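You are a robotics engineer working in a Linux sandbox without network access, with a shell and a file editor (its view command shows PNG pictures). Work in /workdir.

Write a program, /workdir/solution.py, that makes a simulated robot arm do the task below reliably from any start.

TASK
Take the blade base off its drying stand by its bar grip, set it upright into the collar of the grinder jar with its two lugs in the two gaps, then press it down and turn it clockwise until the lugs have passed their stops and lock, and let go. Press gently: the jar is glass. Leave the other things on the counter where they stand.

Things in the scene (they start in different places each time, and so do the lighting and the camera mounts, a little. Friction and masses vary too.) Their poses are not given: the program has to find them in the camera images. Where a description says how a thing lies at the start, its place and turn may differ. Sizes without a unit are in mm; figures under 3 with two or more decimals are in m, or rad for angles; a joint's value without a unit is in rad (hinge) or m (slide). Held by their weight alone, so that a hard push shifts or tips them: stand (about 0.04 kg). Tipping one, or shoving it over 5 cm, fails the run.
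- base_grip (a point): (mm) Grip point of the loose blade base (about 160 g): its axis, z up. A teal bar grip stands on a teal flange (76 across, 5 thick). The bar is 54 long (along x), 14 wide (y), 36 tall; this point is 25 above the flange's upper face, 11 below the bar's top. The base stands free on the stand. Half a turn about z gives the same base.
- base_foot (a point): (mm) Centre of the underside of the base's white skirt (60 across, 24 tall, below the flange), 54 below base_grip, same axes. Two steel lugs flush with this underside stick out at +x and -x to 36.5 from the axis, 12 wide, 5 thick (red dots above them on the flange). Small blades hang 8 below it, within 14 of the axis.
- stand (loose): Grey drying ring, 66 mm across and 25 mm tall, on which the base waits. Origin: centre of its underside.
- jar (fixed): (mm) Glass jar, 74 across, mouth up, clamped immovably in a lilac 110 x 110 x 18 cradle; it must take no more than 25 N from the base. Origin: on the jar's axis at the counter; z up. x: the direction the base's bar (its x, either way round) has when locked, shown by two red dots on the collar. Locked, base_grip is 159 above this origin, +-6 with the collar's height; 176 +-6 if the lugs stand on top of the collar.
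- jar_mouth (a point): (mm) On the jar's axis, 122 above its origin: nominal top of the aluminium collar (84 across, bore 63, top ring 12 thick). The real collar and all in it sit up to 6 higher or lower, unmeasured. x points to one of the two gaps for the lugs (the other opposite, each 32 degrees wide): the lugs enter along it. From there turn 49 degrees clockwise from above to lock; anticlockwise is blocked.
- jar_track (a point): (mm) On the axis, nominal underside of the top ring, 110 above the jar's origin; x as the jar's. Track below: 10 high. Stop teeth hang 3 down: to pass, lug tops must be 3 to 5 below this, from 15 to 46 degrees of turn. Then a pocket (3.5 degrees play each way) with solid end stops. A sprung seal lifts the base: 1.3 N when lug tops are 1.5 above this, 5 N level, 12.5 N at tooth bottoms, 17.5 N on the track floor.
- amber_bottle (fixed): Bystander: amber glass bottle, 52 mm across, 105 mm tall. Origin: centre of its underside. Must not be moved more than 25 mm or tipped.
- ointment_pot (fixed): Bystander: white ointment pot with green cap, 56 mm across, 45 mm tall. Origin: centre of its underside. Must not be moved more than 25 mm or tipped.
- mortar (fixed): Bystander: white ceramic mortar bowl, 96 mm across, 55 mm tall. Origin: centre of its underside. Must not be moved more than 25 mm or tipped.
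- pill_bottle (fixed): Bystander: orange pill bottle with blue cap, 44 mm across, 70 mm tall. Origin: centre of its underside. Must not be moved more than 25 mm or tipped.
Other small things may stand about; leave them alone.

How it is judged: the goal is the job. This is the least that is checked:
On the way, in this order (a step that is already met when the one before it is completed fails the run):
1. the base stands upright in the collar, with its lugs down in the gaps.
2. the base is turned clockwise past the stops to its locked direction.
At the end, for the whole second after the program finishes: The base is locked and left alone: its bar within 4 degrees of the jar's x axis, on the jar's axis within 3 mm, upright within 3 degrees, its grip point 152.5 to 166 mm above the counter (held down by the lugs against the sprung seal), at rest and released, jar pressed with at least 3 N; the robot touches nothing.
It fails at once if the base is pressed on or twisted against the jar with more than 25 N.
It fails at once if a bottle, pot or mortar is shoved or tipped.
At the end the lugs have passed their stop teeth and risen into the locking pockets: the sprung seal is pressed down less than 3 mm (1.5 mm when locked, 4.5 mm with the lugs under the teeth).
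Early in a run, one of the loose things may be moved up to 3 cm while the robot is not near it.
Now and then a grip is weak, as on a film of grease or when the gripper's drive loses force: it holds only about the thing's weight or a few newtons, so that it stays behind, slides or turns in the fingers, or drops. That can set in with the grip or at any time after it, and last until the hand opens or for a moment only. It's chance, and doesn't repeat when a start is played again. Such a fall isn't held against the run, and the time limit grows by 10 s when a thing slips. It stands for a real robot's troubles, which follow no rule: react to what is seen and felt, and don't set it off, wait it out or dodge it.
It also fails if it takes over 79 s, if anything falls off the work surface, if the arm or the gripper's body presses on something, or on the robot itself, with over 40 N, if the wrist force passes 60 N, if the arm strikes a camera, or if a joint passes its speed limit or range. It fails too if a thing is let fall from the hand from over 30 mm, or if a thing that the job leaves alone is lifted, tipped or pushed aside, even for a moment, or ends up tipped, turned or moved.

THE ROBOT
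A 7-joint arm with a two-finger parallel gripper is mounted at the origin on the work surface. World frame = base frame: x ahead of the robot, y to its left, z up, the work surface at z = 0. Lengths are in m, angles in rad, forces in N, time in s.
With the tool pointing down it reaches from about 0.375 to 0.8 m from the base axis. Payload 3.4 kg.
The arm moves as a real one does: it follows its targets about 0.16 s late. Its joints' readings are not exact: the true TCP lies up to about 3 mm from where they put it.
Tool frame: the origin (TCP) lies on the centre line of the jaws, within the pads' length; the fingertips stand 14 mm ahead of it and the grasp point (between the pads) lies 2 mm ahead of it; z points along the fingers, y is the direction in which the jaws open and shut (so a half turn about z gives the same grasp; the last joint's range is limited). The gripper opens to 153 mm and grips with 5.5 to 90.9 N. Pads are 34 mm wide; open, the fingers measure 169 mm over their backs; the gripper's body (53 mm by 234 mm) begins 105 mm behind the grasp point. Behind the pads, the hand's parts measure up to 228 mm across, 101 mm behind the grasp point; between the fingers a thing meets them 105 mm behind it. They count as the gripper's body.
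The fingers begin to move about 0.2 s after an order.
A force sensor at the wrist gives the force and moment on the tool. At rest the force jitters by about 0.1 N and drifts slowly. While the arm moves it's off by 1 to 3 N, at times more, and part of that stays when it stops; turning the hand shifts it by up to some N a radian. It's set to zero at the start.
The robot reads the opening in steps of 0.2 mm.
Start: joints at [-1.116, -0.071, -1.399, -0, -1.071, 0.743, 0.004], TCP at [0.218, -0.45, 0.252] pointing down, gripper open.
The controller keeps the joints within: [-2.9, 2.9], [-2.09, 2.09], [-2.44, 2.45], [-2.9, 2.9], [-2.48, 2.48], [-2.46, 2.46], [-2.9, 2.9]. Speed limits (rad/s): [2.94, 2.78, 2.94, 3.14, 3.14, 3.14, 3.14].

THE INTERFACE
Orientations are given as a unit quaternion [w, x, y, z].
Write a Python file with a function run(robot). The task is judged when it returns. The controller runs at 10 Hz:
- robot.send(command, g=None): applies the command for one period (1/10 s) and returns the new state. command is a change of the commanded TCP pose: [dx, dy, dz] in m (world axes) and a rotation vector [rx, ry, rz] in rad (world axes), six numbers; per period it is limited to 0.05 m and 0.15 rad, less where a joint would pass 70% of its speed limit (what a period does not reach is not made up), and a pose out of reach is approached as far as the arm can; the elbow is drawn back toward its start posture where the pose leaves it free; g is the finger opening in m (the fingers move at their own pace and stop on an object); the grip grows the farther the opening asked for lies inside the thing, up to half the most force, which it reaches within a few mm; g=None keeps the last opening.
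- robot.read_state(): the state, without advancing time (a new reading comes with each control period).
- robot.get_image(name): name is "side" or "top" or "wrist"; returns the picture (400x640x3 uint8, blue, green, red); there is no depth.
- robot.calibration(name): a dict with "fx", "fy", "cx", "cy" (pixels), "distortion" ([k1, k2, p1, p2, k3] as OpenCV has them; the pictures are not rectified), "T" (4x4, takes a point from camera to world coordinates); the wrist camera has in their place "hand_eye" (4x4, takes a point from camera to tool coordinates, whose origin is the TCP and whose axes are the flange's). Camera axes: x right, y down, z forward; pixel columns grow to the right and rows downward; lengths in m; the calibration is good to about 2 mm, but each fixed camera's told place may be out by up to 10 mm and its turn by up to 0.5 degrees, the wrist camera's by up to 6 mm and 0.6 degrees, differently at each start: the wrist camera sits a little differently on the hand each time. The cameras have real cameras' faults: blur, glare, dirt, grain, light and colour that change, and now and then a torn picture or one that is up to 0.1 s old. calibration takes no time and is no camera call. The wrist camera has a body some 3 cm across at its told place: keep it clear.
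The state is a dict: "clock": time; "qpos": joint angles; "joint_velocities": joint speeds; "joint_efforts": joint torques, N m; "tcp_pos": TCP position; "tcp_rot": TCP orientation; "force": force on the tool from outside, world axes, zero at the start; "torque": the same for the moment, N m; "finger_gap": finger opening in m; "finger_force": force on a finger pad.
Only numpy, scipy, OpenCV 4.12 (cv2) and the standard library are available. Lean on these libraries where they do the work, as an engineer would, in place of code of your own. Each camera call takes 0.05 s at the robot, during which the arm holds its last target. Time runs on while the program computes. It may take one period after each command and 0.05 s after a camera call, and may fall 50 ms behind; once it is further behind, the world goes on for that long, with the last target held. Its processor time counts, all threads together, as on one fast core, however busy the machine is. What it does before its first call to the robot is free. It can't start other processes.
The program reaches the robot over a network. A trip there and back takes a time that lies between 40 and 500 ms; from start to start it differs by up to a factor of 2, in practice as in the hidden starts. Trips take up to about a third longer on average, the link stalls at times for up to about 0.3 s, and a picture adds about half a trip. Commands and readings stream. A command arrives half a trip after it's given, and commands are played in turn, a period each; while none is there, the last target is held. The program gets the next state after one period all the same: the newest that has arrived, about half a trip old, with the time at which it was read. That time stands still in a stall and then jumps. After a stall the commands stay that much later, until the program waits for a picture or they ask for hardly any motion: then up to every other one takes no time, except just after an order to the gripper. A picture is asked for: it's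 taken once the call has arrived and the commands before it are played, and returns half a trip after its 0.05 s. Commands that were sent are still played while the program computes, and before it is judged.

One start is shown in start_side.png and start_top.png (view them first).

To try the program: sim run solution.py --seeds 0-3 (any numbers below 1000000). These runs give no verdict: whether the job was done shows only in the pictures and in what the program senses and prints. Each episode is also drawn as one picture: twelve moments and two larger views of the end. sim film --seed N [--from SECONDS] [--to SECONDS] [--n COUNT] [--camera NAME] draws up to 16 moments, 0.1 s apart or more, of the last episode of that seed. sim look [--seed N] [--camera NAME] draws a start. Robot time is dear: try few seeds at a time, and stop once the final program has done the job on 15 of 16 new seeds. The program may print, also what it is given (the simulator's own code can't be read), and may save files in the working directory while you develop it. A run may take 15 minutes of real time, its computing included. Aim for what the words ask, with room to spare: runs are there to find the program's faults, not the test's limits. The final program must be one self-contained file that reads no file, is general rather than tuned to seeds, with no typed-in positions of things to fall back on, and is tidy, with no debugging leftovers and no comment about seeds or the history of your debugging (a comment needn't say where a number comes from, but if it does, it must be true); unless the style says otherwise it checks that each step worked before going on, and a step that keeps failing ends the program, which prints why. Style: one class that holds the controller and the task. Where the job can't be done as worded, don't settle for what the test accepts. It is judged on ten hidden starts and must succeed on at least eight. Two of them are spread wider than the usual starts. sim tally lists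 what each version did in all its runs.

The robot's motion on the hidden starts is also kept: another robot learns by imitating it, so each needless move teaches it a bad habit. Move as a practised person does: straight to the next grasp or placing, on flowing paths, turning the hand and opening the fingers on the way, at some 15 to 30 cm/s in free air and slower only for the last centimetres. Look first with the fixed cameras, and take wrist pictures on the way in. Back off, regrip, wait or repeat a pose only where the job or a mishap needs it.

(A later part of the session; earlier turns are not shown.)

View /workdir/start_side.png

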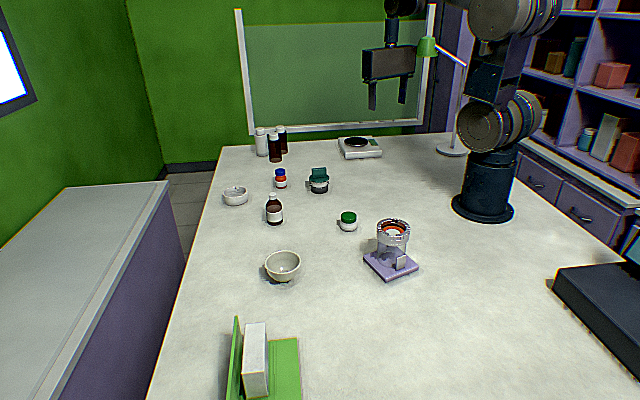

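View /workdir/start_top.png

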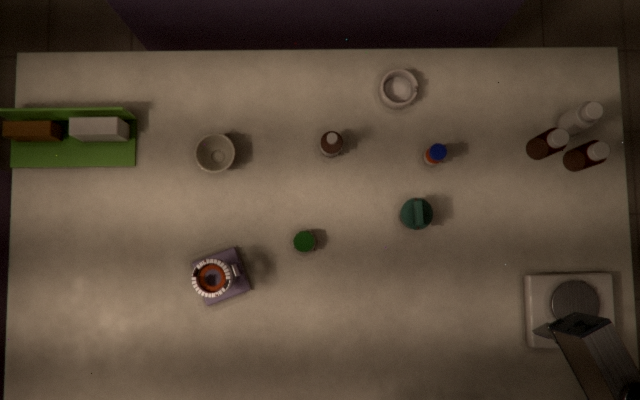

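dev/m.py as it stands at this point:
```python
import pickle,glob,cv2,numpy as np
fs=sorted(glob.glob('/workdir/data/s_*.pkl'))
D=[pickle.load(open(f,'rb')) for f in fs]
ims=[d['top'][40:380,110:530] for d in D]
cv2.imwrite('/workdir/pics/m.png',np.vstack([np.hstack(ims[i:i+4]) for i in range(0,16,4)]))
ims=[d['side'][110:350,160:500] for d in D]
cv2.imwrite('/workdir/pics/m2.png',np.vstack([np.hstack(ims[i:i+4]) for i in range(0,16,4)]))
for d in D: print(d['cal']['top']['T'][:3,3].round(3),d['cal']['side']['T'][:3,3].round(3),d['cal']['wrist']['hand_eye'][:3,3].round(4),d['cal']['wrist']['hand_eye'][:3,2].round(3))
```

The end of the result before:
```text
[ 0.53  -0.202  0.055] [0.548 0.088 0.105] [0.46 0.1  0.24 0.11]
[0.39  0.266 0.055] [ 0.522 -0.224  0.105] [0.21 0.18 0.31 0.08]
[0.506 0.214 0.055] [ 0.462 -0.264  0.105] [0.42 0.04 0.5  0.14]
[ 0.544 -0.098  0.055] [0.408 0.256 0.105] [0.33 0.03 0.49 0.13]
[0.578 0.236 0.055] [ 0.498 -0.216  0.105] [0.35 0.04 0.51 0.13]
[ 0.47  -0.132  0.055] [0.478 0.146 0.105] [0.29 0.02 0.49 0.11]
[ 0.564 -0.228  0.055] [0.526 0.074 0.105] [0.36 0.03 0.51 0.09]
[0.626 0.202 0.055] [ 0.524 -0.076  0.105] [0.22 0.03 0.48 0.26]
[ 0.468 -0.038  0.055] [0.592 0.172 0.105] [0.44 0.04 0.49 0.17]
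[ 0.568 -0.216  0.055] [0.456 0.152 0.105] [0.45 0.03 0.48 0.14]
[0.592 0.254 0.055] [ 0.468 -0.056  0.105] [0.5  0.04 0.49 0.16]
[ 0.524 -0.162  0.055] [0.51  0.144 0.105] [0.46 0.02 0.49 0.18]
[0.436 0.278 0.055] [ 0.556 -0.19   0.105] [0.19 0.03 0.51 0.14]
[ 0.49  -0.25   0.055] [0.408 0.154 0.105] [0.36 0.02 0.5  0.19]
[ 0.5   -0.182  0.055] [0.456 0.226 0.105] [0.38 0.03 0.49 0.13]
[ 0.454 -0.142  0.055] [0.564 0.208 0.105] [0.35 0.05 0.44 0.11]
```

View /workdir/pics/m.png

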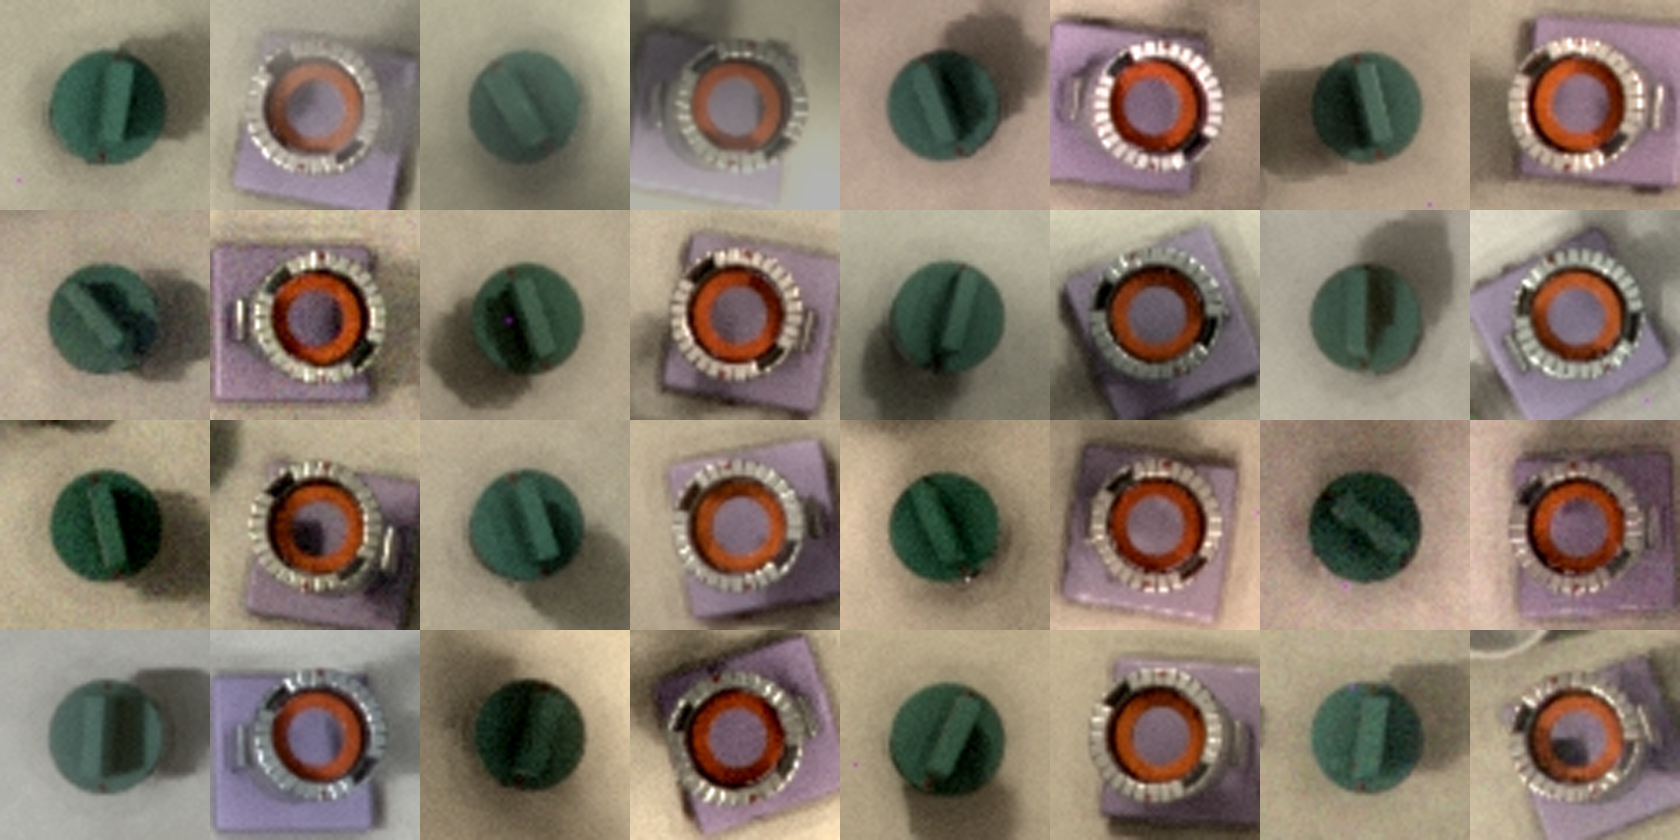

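```bash
cd /workdir; (sed '/^if __name__/,$d' dev/c.py | sed 's/import pickle,glob,cv2/import pickle,os,cv2/'; cat <<'E'
from scipy.spatial.transform import Rotation as Ro
def Rd(h): return Ro.from_euler('z',h)*Ro.from_euler('x',np.pi)
def run(robot):
    cal={n:robot.calibration(n) for n in ('top','side','wrist')}
    s=robot.read_state(); top=robot.get_image('top'); b,j,sc=find(top,cal['top'])
    p=s['tcp_pos'].copy(); R=Ro.from_quat(s['tcp_rot'],scalar_first=True); log=[]; shots=[]
    def go(q,h,g=None,v=0.25):
        nonlocal p,R
        rv=(Rd(np.radians(h))*R.inv()).as_rotvec(); d=np.array(q)-p
        n=int(max(np.linalg.norm(d)/v*15,np.linalg.norm(rv)*15,4)); t=np.linspace(0,1,n+1); u=np.diff(t*t*(3-2*t))
        for w in list(u)+[0]*5:
            p=p+d*w; R=Ro.from_rotvec(rv*w)*R
            log.append((p.copy(),R.as_quat(),robot.send(np.r_[d*w,rv*w],g)))
        im=robot.get_image('wrist'); shots.append((im,robot.read_state()))
    go([b[0]-.03,b[1]-.06,.22],170,0.06)
    go([b[0],b[1],.17],180,0.05)
    go([b[0],b[1],.125],180,0.014)
    go([b[0],b[1],.24],200,0.05)
    sg=np.sign(j[1]-b[1])
    go([j[0]-0.03,j[1]-sg*.09,.22],225,0.014)
    go([j[0]+0.05*np.cos(3.9),j[1]+0.05*np.sin(3.9),.2],225,0.06)
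    go([j[0],j[1],.19],225,0.1)
    k=len([f for f in os.listdir('/workdir/data') if f.startswith('w_')])
    pickle.dump(dict(cal=cal,top=top,b=b,j=j,log=log,shots=shots),open('/workdir/data/w_%d_%d.pkl'%(k,top.sum()),'wb'))
E
) > dev/p1.py; sim run dev/p1.py --seeds 0-3; cat > dev/m.py <<'E'
import pickle,glob,cv2,numpy as np
fs=sorted(glob.glob('/workdir/data/w_*.pkl'))
D=[pickle.load(open(f,'rb')) for f in fs]
cv2.imwrite('/workdir/pics/m.png',np.vstack([np.hstack([d['shots'][i][0] for i in (1,4,5)]) for d in D]))
cv2.imwrite('/workdir/pics/m2.png',np.vstack([np.hstack([cv2.resize(d['shots'][i][0][120:360,220:460],None,fx=3,fy=3,interpolation=cv2.INTER_CUBIC) for i in (2,6)]) for d in D[:2]]))
np.set_printoptions(precision=4,suppress=True,linewidth=200)
for p,q,s in D[0]['log'][:70]: print(round(s['clock'],2),p,s['tcp_pos']-p,s['force'].round(1),s['torque'].round(2),s['finger_gap'])
E
python3 dev/m.py
```

View /workdir/pics/m.png

View /workdir/pics/m2.png

```text
seed 0: ran (12.01 s, 0.08 s of it while the program computed)
  peaks (forces smoothed over 0.04 s; joint_speed as a share of its limit): {'wrist_N': 1.75, 'joint_speed': 0.25}
seed 1: ran (14.31 s, 0.1 s of it while the program computed)
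  peaks (forces smoothed over 0.04 s; joint_speed as a share of its limit): {'wrist_N': 1.75, 'joint_speed': 0.26}
seed 2: ran (12.33 s, 0.11 s of it while the program computed)
  peaks (forces smoothed over 0.04 s; joint_speed as a share of its limit): {'wrist_N': 1.74, 'joint_speed': 0.25}
seed 3: ran (12.71 s, 0.07 s of it while the program computed)
  peaks (forces smoothed over 0.04 s; joint_speed as a share of its limit): {'wrist_N': 1.76, 'joint_speed': 0.25}
seed 0 drawn, picture: /workdir/pics/film_20_0.png
seed 1 drawn, picture: /workdir/pics/film_20_1.png
seed 2 drawn, picture: /workdir/pics/film_20_2.png
seed 3 drawn, picture: /workdir/pics/film_20_3.png
4 run
0.38 [ 0.2188 -0.4479  0.2517] [-0.0011 -0.0018  0.0002] [ 0.1  0.  -0.1] [-0.01  0.    0.01] 0.15298499999999998
0.47 [ 0.222  -0.4427  0.2512] [-0.0043 -0.0069  0.0006] [0.  0.1 0.1] [-0. -0. -0.] 0.15298499999999998
0.57 [ 0.2271 -0.4345  0.2505] [-0.0091 -0.0147  0.0014] [-0.3 -0.2  0.2] [-0.04  0.02 -0.  ] 0.15298499999999998
0.68 [ 0.234  -0.4236  0.2495] [-0.0141 -0.023   0.0023] [-0.3 -0.3 -0.2] [-0.06  0.04 -0.01] 0.142352
0.78 [ 0.2424 -0.4102  0.2483] [-0.0187 -0.0303  0.0031] [-0.3 -0.8  0.4] [-0.04  0.02  0.  ] 0.121737
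0.88 [ 0.2521 -0.3947  0.2469] [-0.023  -0.0372  0.0038] [ 0.5 -0.7  0.2] [-0.04  0.02 -0.02] 0.099603
0.97 [ 0.263  -0.3773  0.2453] [-0.0267 -0.0432  0.0045] [-0.3 -0.3  1. ] [-0.04  0.03 -0.  ] 0.077469
1.07 [ 0.2748 -0.3585  0.2436] [-0.0298 -0.0483  0.005 ] [-0.3 -0.8  0.3] [-0.03  0.02 -0.  ] 0.062495999999999996
1.18 [ 0.2874 -0.3384  0.2418] [-0.0324 -0.0526  0.0054] [-0.8 -0.6 -0.1] [-0.02  0.01 -0.01] 0.060326
1.27 [ 0.3005 -0.3174  0.2399] [-0.0346 -0.056   0.0058] [-0.6 -1.1  0.6] [-0.03  0.   -0.01] 0.060108999999999996
1.38 [ 0.3141 -0.2957  0.2379] [-0.0362 -0.0586  0.006 ] [-0.1 -0.9 -0.7] [-0.02  0.01 -0.  ] 0.060108999999999996
1.48 [ 0.3278 -0.2738  0.2359] [-0.0373 -0.0604  0.0062] [ 0.4 -0.  -1.1] [-0.01  0.01 -0.01] 0.060108999999999996
1.57 [ 0.3416 -0.2519  0.2339] [-0.0379 -0.0613  0.0063] [-0.3  0.6  0.2] [ 0.    0.01 -0.  ] 0.059891999999999994
1.68 [ 0.3551 -0.2303  0.232 ] [-0.038  -0.0613  0.0063] [ 0.2  0.2 -0.2] [ 0.    0.01 -0.  ] 0.059891999999999994
1.77 [ 0.3683 -0.2093  0.2301] [-0.0375 -0.0604  0.0062] [ 0.  -0.2 -0.2] [-0.   -0.    0.01] 0.059891999999999994
1.88 [ 0.3809 -0.1892  0.2283] [-0.0364 -0.0587  0.0061] [-0.  -0.2  0.6] [ 0. -0.  0.] 0.059891999999999994
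1.98 [ 0.3927 -0.1703  0.2265] [-0.0349 -0.0561  0.0058] [-0.5  0.8 -0.7] [ 0.01 -0.01 -0.  ] 0.059891999999999994
2.08 [ 0.4036 -0.1529  0.225 ] [-0.0333 -0.0523  0.0057] [ 0.4  0.4 -0.7] [0.03 0.   0.01] 0.059891999999999994
2.17 [ 0.4133 -0.1374  0.2236] [-0.0308 -0.048   0.0054] [ 0.3  1.2 -0. ] [ 0.02 -0.02 -0.  ] 0.059891999999999994
2.27 [ 0.4217 -0.124   0.2224] [-0.028  -0.0426  0.0045] [ 0.7  0.3 -0.1] [ 0.02 -0.02  0.  ] 0.059891999999999994
2.38 [ 0.4285 -0.1131  0.2214] [-0.0243 -0.0365  0.0038] [-0.4  0.6 -0.1] [ 0.03 -0.02  0.01] 0.059891999999999994
2.48 [ 0.4337 -0.1049  0.2206] [-0.0198 -0.0297  0.0032] [-0.3  0.4 -0.2] [ 0.04 -0.02  0.  ] 0.059891999999999994
2.58 [ 0.4369 -0.0998  0.2202] [-0.0147 -0.022   0.0025] [0.2 0.8 0.7] [ 0.04 -0.03  0.  ] 0.059891999999999994
2.67 [ 0.438 -0.098  0.22 ] [-0.0093 -0.0134  0.0018] [-0.3  0.9 -0.4] [ 0.05 -0.03  0.01] 0.059891999999999994
2.77 [ 0.438 -0.098  0.22 ] [-0.0044 -0.0064  0.0012] [ 0.3  1.3 -0.5] [ 0.05 -0.03  0.01] 0.059891999999999994
2.88 [ 0.438 -0.098  0.22 ] [-0.0015 -0.0024  0.0008] [ 0.1  0.8 -0.2] [ 0.04 -0.03  0.01] 0.059891999999999994
2.98 [ 0.438 -0.098  0.22 ] [-0.0004 -0.001   0.0007] [ 0.1  0.5 -0.1] [ 0.02 -0.01 -0.  ] 0.059891999999999994
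3.08 [ 0.438 -0.098  0.22 ] [-0.0003 -0.0009  0.0006] [-0.   0.2 -0. ] [0.   0.01 0.01] 0.059891999999999994
3.17 [ 0.438 -0.098  0.22 ] [-0.0002 -0.001   0.0007] [-0.   0.2 -0.1] [-0.  0.  0.] 0.059891999999999994
3.51 [ 0.4411 -0.0918  0.2148] [-0.003  -0.0068  0.0059] [0.2 0.3 0.1] [ 0.01 -0.01 -0.  ] 0.059891999999999994
3.61 [ 0.4486 -0.0769  0.2024] [-0.0104 -0.0215  0.0182] [-0.2 -0.2  0.2] [-0.02  0.02 -0.  ] 0.059891999999999994
3.71 [ 0.4574 -0.0591  0.1876] [-0.0175 -0.037   0.0318] [-0.8 -0.8  1. ] [-0.08  0.07 -0.  ] 0.059891999999999994
3.81 [ 0.4649 -0.0442  0.1752] [-0.0193 -0.0434  0.0374] [-0.6  0.1  1.5] [-0.09  0.03  0.  ] 0.052731
3.91 [ 0.468 -0.038  0.17 ] [-0.0156 -0.0344  0.0293] [-0.1  1.   1. ] [-0.01 -0.   -0.  ] 0.050344
4.01 [ 0.468 -0.038  0.17 ] [-0.0091 -0.0178  0.0147] [ 1.2  1.8 -1.1] [ 0.07 -0.05  0.  ] 0.050127
4.11 [ 0.468 -0.038  0.17 ] [-0.0045 -0.0055  0.004 ] [ 0.2  1.5 -1. ] [ 0.13 -0.05  0.  ] 0.049909999999999996
4.21 [ 0.468 -0.038  0.17 ] [-0.0019 -0.0006  0.0002] [-0.   1.4 -0.4] [ 0.07 -0.03  0.01] 0.049909999999999996
4.31 [ 0.468 -0.038  0.17 ] [-0.0006 -0.0005  0.0004] [0.1 0.3 0.1] [-0.   -0.01  0.  ] 0.049909999999999996
4.41 [ 0.468 -0.038  0.17 ] [ 0.0001 -0.0008  0.0009] [0.  0.4 0.2] [-0.   -0.01 -0.  ] 0.049909999999999996
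4.73 [ 0.468 -0.038  0.163] [ 0.0003 -0.0009  0.0081] [0.2 0.6 0.3] [-0. -0. -0.] 0.049909999999999996
4.83 [ 0.468  -0.038   0.1475] [ 0.0004 -0.0009  0.0236] [0.  0.6 0.4] [ 0.    0.03 -0.  ] 0.049909999999999996
4.93 [ 0.468 -0.038  0.132] [ 0.0018 -0.0011  0.0371] [-0.3  0.4  1.1] [0.   0.   0.01] 0.049909999999999996
5.03 [ 0.468 -0.038  0.125] [ 0.0026 -0.001   0.035 ] [-0.2  0.5  0.5] [-0.01 -0.02  0.  ] 0.039494
5.13 [ 0.468 -0.038  0.125] [ 0.0006 -0.0007  0.0191] [-0.  -0.1 -0.5] [-0.   -0.03  0.01] 0.019964
5.23 [ 0.468 -0.038  0.125] [-0.0026 -0.0002  0.005 ] [-0.2  0.6 -1.6] [0.01 0.01 0.  ] 0.014756
5.33 [ 0.468 -0.038  0.125] [-0.0029 -0.0002 -0.0006] [-0.4  0.5 -1.2] [0.   0.02 0.01] 0.014105
5.43 [ 0.468 -0.038  0.125] [-0.0008 -0.0003 -0.0001] [-0.1  0.7  0.2] [-0.   -0.02 -0.  ] 0.014105
5.53 [ 0.468 -0.038  0.125] [ 0.0006 -0.0004  0.001 ] [-0.2  0.5  0.2] [-0.   -0.02  0.01] 0.014105
5.86 [ 0.468  -0.038   0.1335] [ 0.0007 -0.0004 -0.0073] [-0.2  0.2  0.1] [ 0.   -0.    0.01] 0.014105
5.96 [ 0.468  -0.038   0.1548] [ 0.0005 -0.0004 -0.0289] [-0.4  0.6 -0.3] [ 0.02  0.02 -0.  ] 0.014105
6.06 [ 0.468  -0.038   0.1825] [-0.0006 -0.0003 -0.0543] [-0.1  0.3 -0.8] [-0.01 -0.03 -0.  ] 0.014105
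6.16 [ 0.468  -0.038   0.2102] [-0.0024 -0.0001 -0.0706] [-0.2  0.8 -1.7] [ 0.01  0.01 -0.01] 0.024520999999999998
6.26 [ 0.468  -0.038   0.2315] [-0.0016 -0.0002 -0.0698] [-0.3 -0.7 -0.7] [ 0.   -0.01 -0.  ] 0.044051
6.36 [ 0.468 -0.038  0.24 ] [ 0.0003 -0.0003 -0.0504] [-0.7  1.6  0. ] [-0.   -0.01  0.  ] 0.049259
6.46 [ 0.468 -0.038  0.24 ] [ 0.0022 -0.0005 -0.0239] [0.2 1.  1.5] [-0.    0.02  0.01] 0.049909999999999996
6.56 [ 0.468 -0.038  0.24 ] [ 0.0037 -0.0006 -0.0055] [0.7 0.3 1.3] [ 0.   -0.    0.01] 0.049909999999999996
6.66 [ 0.468 -0.038  0.24 ] [ 0.0035 -0.0006  0.0016] [-0.1  0.2  1. ] [-0.   -0.02  0.  ] 0.049909999999999996
6.76 [ 0.468 -0.038  0.24 ] [ 0.001  -0.0003  0.0008] [ 0.2  0.6 -0.1] [ 0.    0.03 -0.  ] 0.049909999999999996
6.86 [ 0.468 -0.038  0.24 ] [-0.0006 -0.0001 -0.0007] [-0.1  0.6 -0.1] [ 0.01  0.01 -0.01] 0.049909999999999996
7.18 [ 0.4712 -0.0339  0.2393] [-0.0033 -0.0043  0.0009] [-0.2  0.6  0.2] [-0. -0.  0.] 0.049909999999999996
7.28 [ 0.4799 -0.0229  0.2375] [-0.0118 -0.0154  0.003 ] [-0.5  0.6  0.2] [0.02 0.   0.01] 0.049909999999999996
7.38 [ 0.4924 -0.0069  0.2348] [-0.0236 -0.0302  0.0054] [-1.1 -0.2  0.1] [-0.07  0.07 -0.01] 0.049909999999999996
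7.48 [0.5072 0.012  0.2317] [-0.033  -0.043   0.0077] [-0.7 -0.7  0.1] [-0.1   0.07  0.  ] 0.039494
7.58 [0.5228 0.032  0.2283] [-0.0387 -0.0507  0.0092] [-0.1 -0.4  0.9] [-0.06  0.04 -0.  ] 0.019964
7.68 [0.5376 0.0509 0.2252] [-0.0411 -0.0536  0.0096] [-0.4 -0.6  0.5] [-0.03  0.02  0.01] 0.014756
7.78 [0.5501 0.0669 0.2225] [-0.0393 -0.051   0.009 ] [-1.4  0.4 -0.6] [-0.02 -0.   -0.  ] 0.014105
7.88 [0.5588 0.0779 0.2207] [-0.0329 -0.0424  0.0075] [-0.7 -0.2  0.4] [ 0.01 -0.01 -0.  ] 0.014105
7.98 [0.562 0.082 0.22 ] [-0.022  -0.0281  0.0049] [-0.5  1.4  0.5] [ 0.05 -0.05 -0.  ] 0.014105
8.08 [0.562 0.082 0.22 ] [-0.0105 -0.013   0.0022] [-0.   1.7  0.3] [ 0.09 -0.06 -0.  ] 0.014105
8.18 [0.562 0.082 0.22 ] [-0.0032 -0.0035  0.0004] [0.4 1.2 0.2] [ 0.09 -0.08 -0.  ] 0.014105
```

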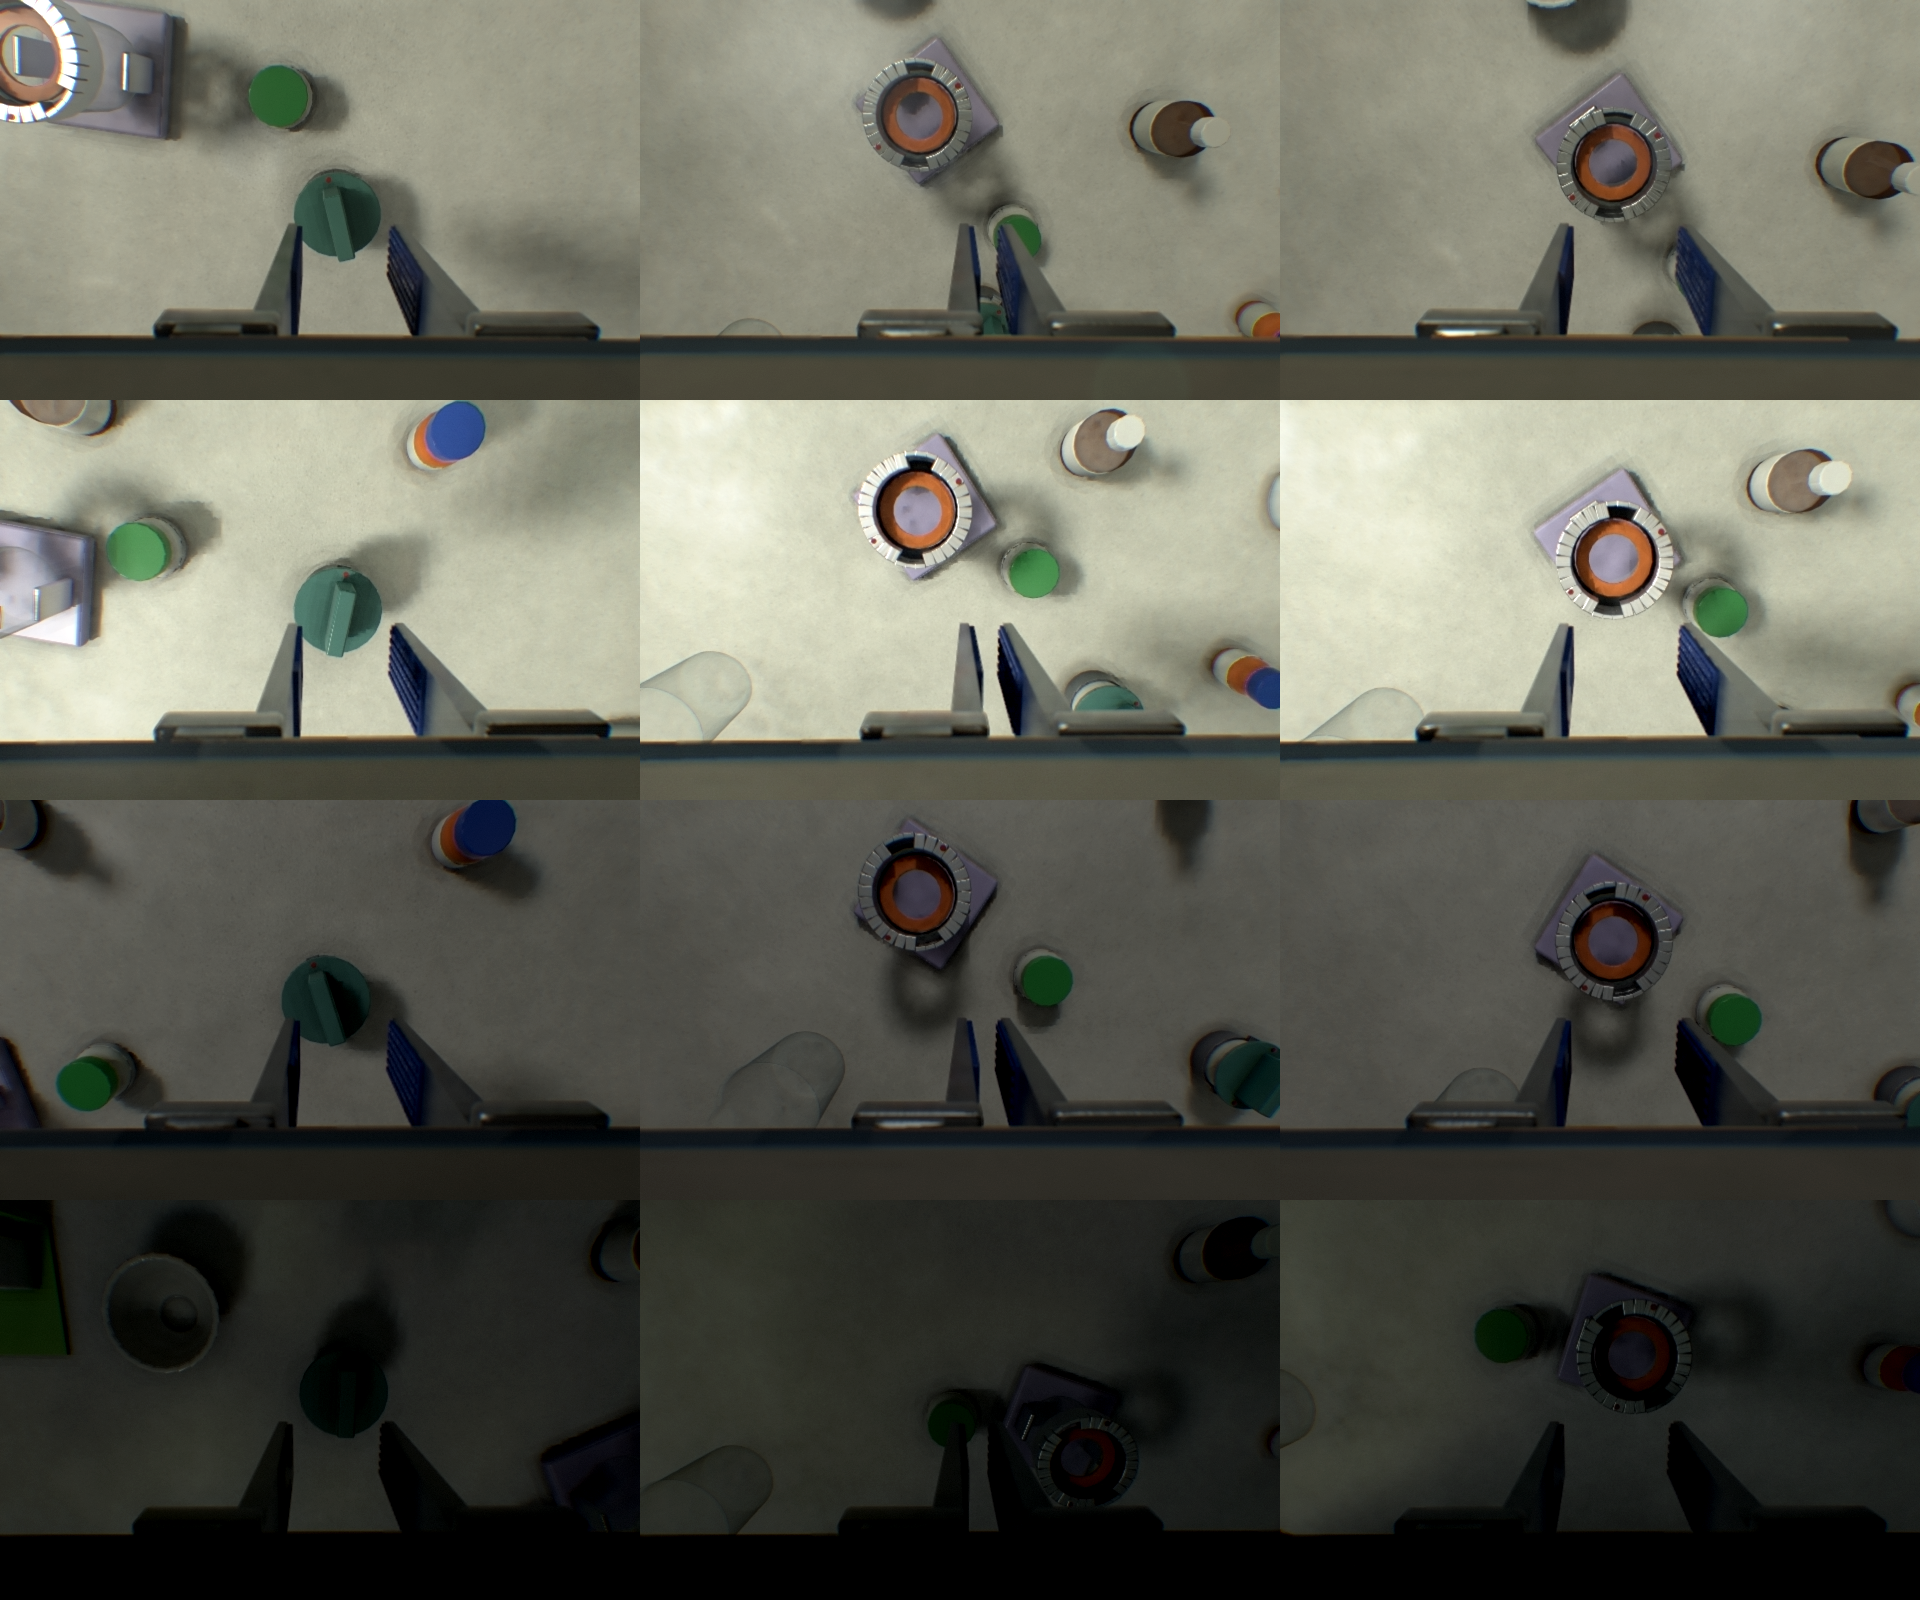

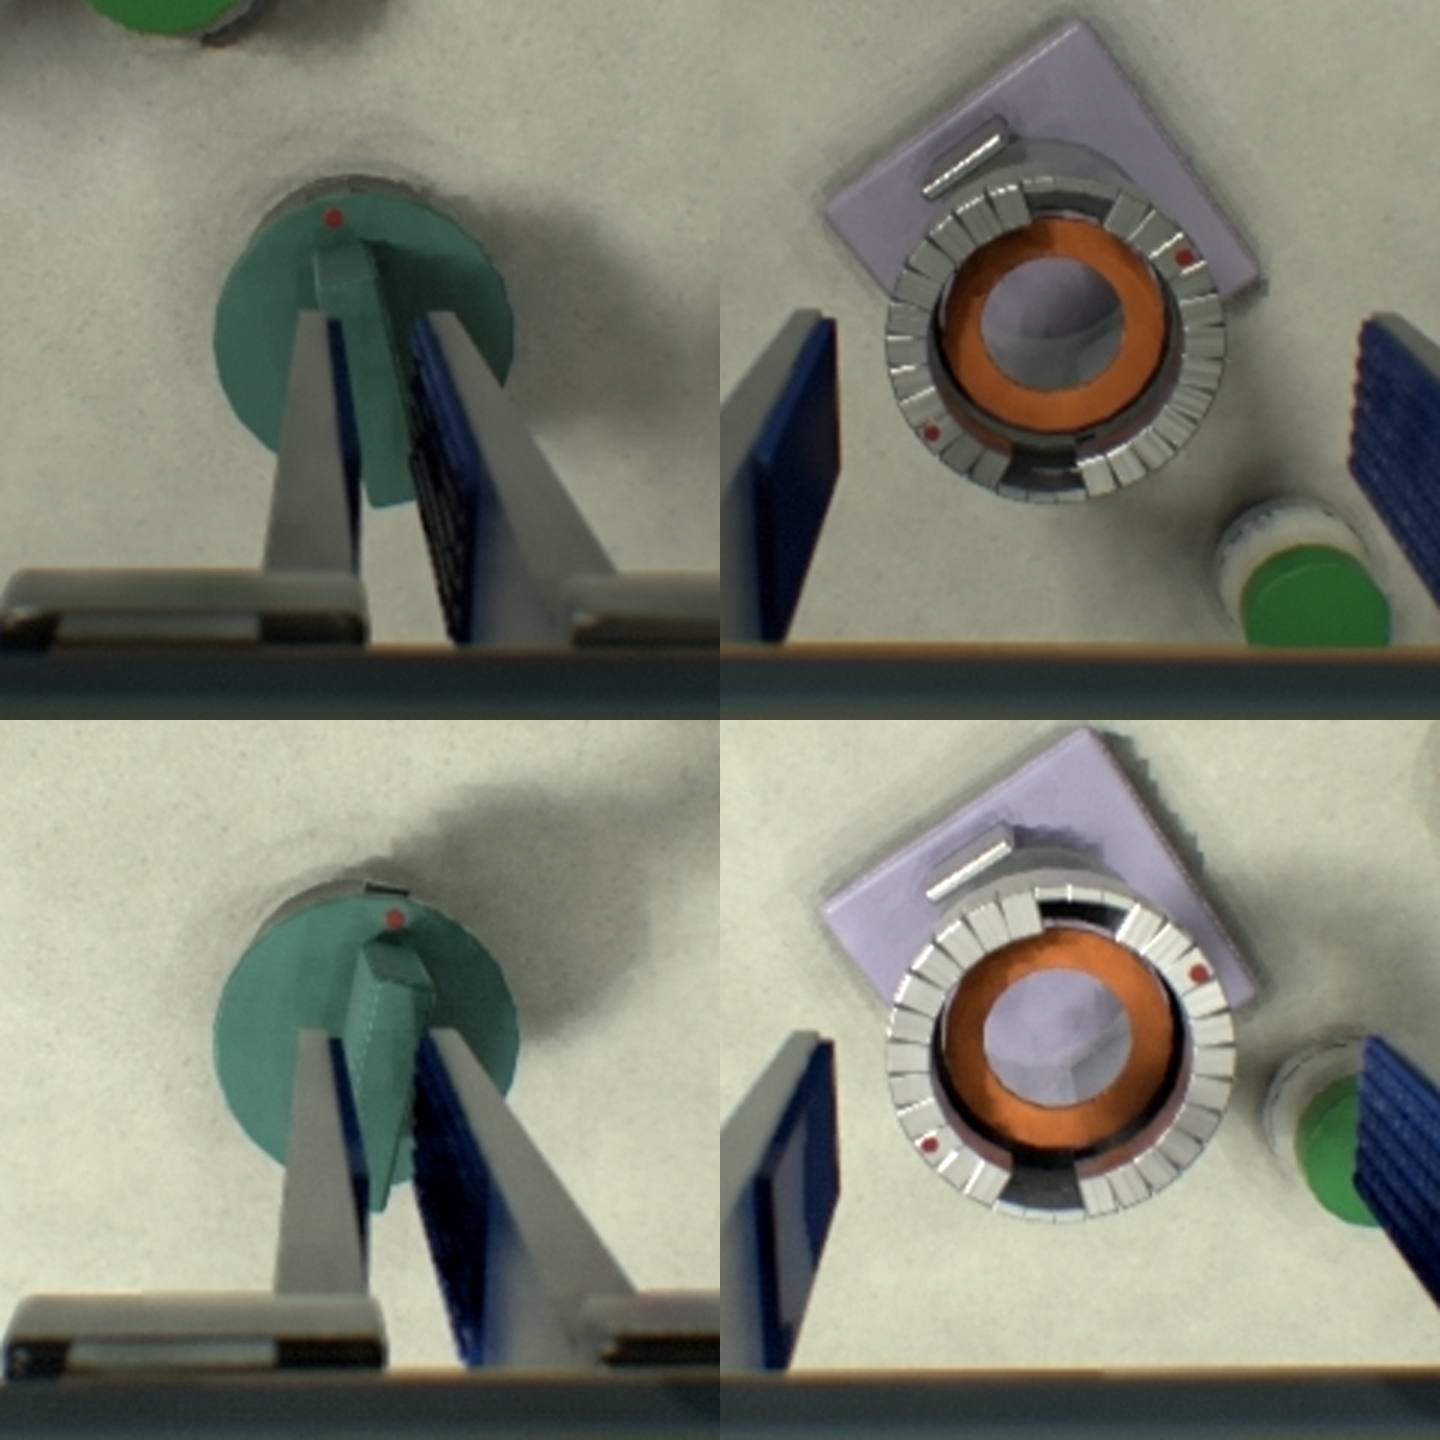

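```bash
cd /workdir; cat > dev/m.py <<'E'
import pickle,glob,cv2,numpy as np
D=[pickle.load(open(f,'rb')) for f in sorted(glob.glob('/workdir/data/w_*.pkl'))]
def g(c,s):
    c=c.astype(float); c=255*np.clip(c/np.percentile(c,97),0,1)**0.7
    return cv2.resize(c.astype(np.uint8),None,fx=s,fy=s,interpolation=cv2.INTER_CUBIC)
d=D[3]
cv2.imwrite('/workdir/pics/m2.png',np.hstack([g(d['shots'][1][0][110:270,260:420],4),g(d['shots'][5][0][80:240,270:430],4),g(d['shots'][2][0][150:310,260:420],4)]))
print(d['shots'][1][0][170:174,320:324].reshape(-1,3), d['shots'][1][0][100:102,320:324].reshape(-1,3))
S=[pickle.load(open(f,'rb')) for f in sorted(glob.glob('/workdir/data/s_*.pkl'))]
ims=[g(np.hstack([s['wrist'][205:295,170:230],s['wrist'][205:295,455:515]]),3.5) for s in S]
cv2.imwrite('/workdir/pics/m.png',np.vstack([np.hstack(ims[i:i+4]) for i in range(0,16,4)]))
print([int(np.median(s['wrist'])) for s in S])
E
python3 dev/m.py
```

View /workdir/pics/m.png

View /workdir/pics/m2.png

```text
[[3 6 0]
 [2 6 0]
 [1 4 0]
 [3 6 0]
 [0 1 0]
 [0 2 0]
 [2 4 0]
 [0 2 0]
 [0 3 0]
 [0 3 0]
 [2 4 0]
 [0 2 0]
 [2 4 0]
 [2 4 0]
 [2 4 0]
 [1 4 0]] [[34 38 37]
 [32 37 34]
 [34 38 37]
 [37 40 39]
 [34 39 37]
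 [34 38 37]
 [33 37 35]
 [33 38 35]]
[163, 137, 142, 29, 125, 161, 114, 23, 124, 69, 145, 140, 23, 114, 81, 113]
```

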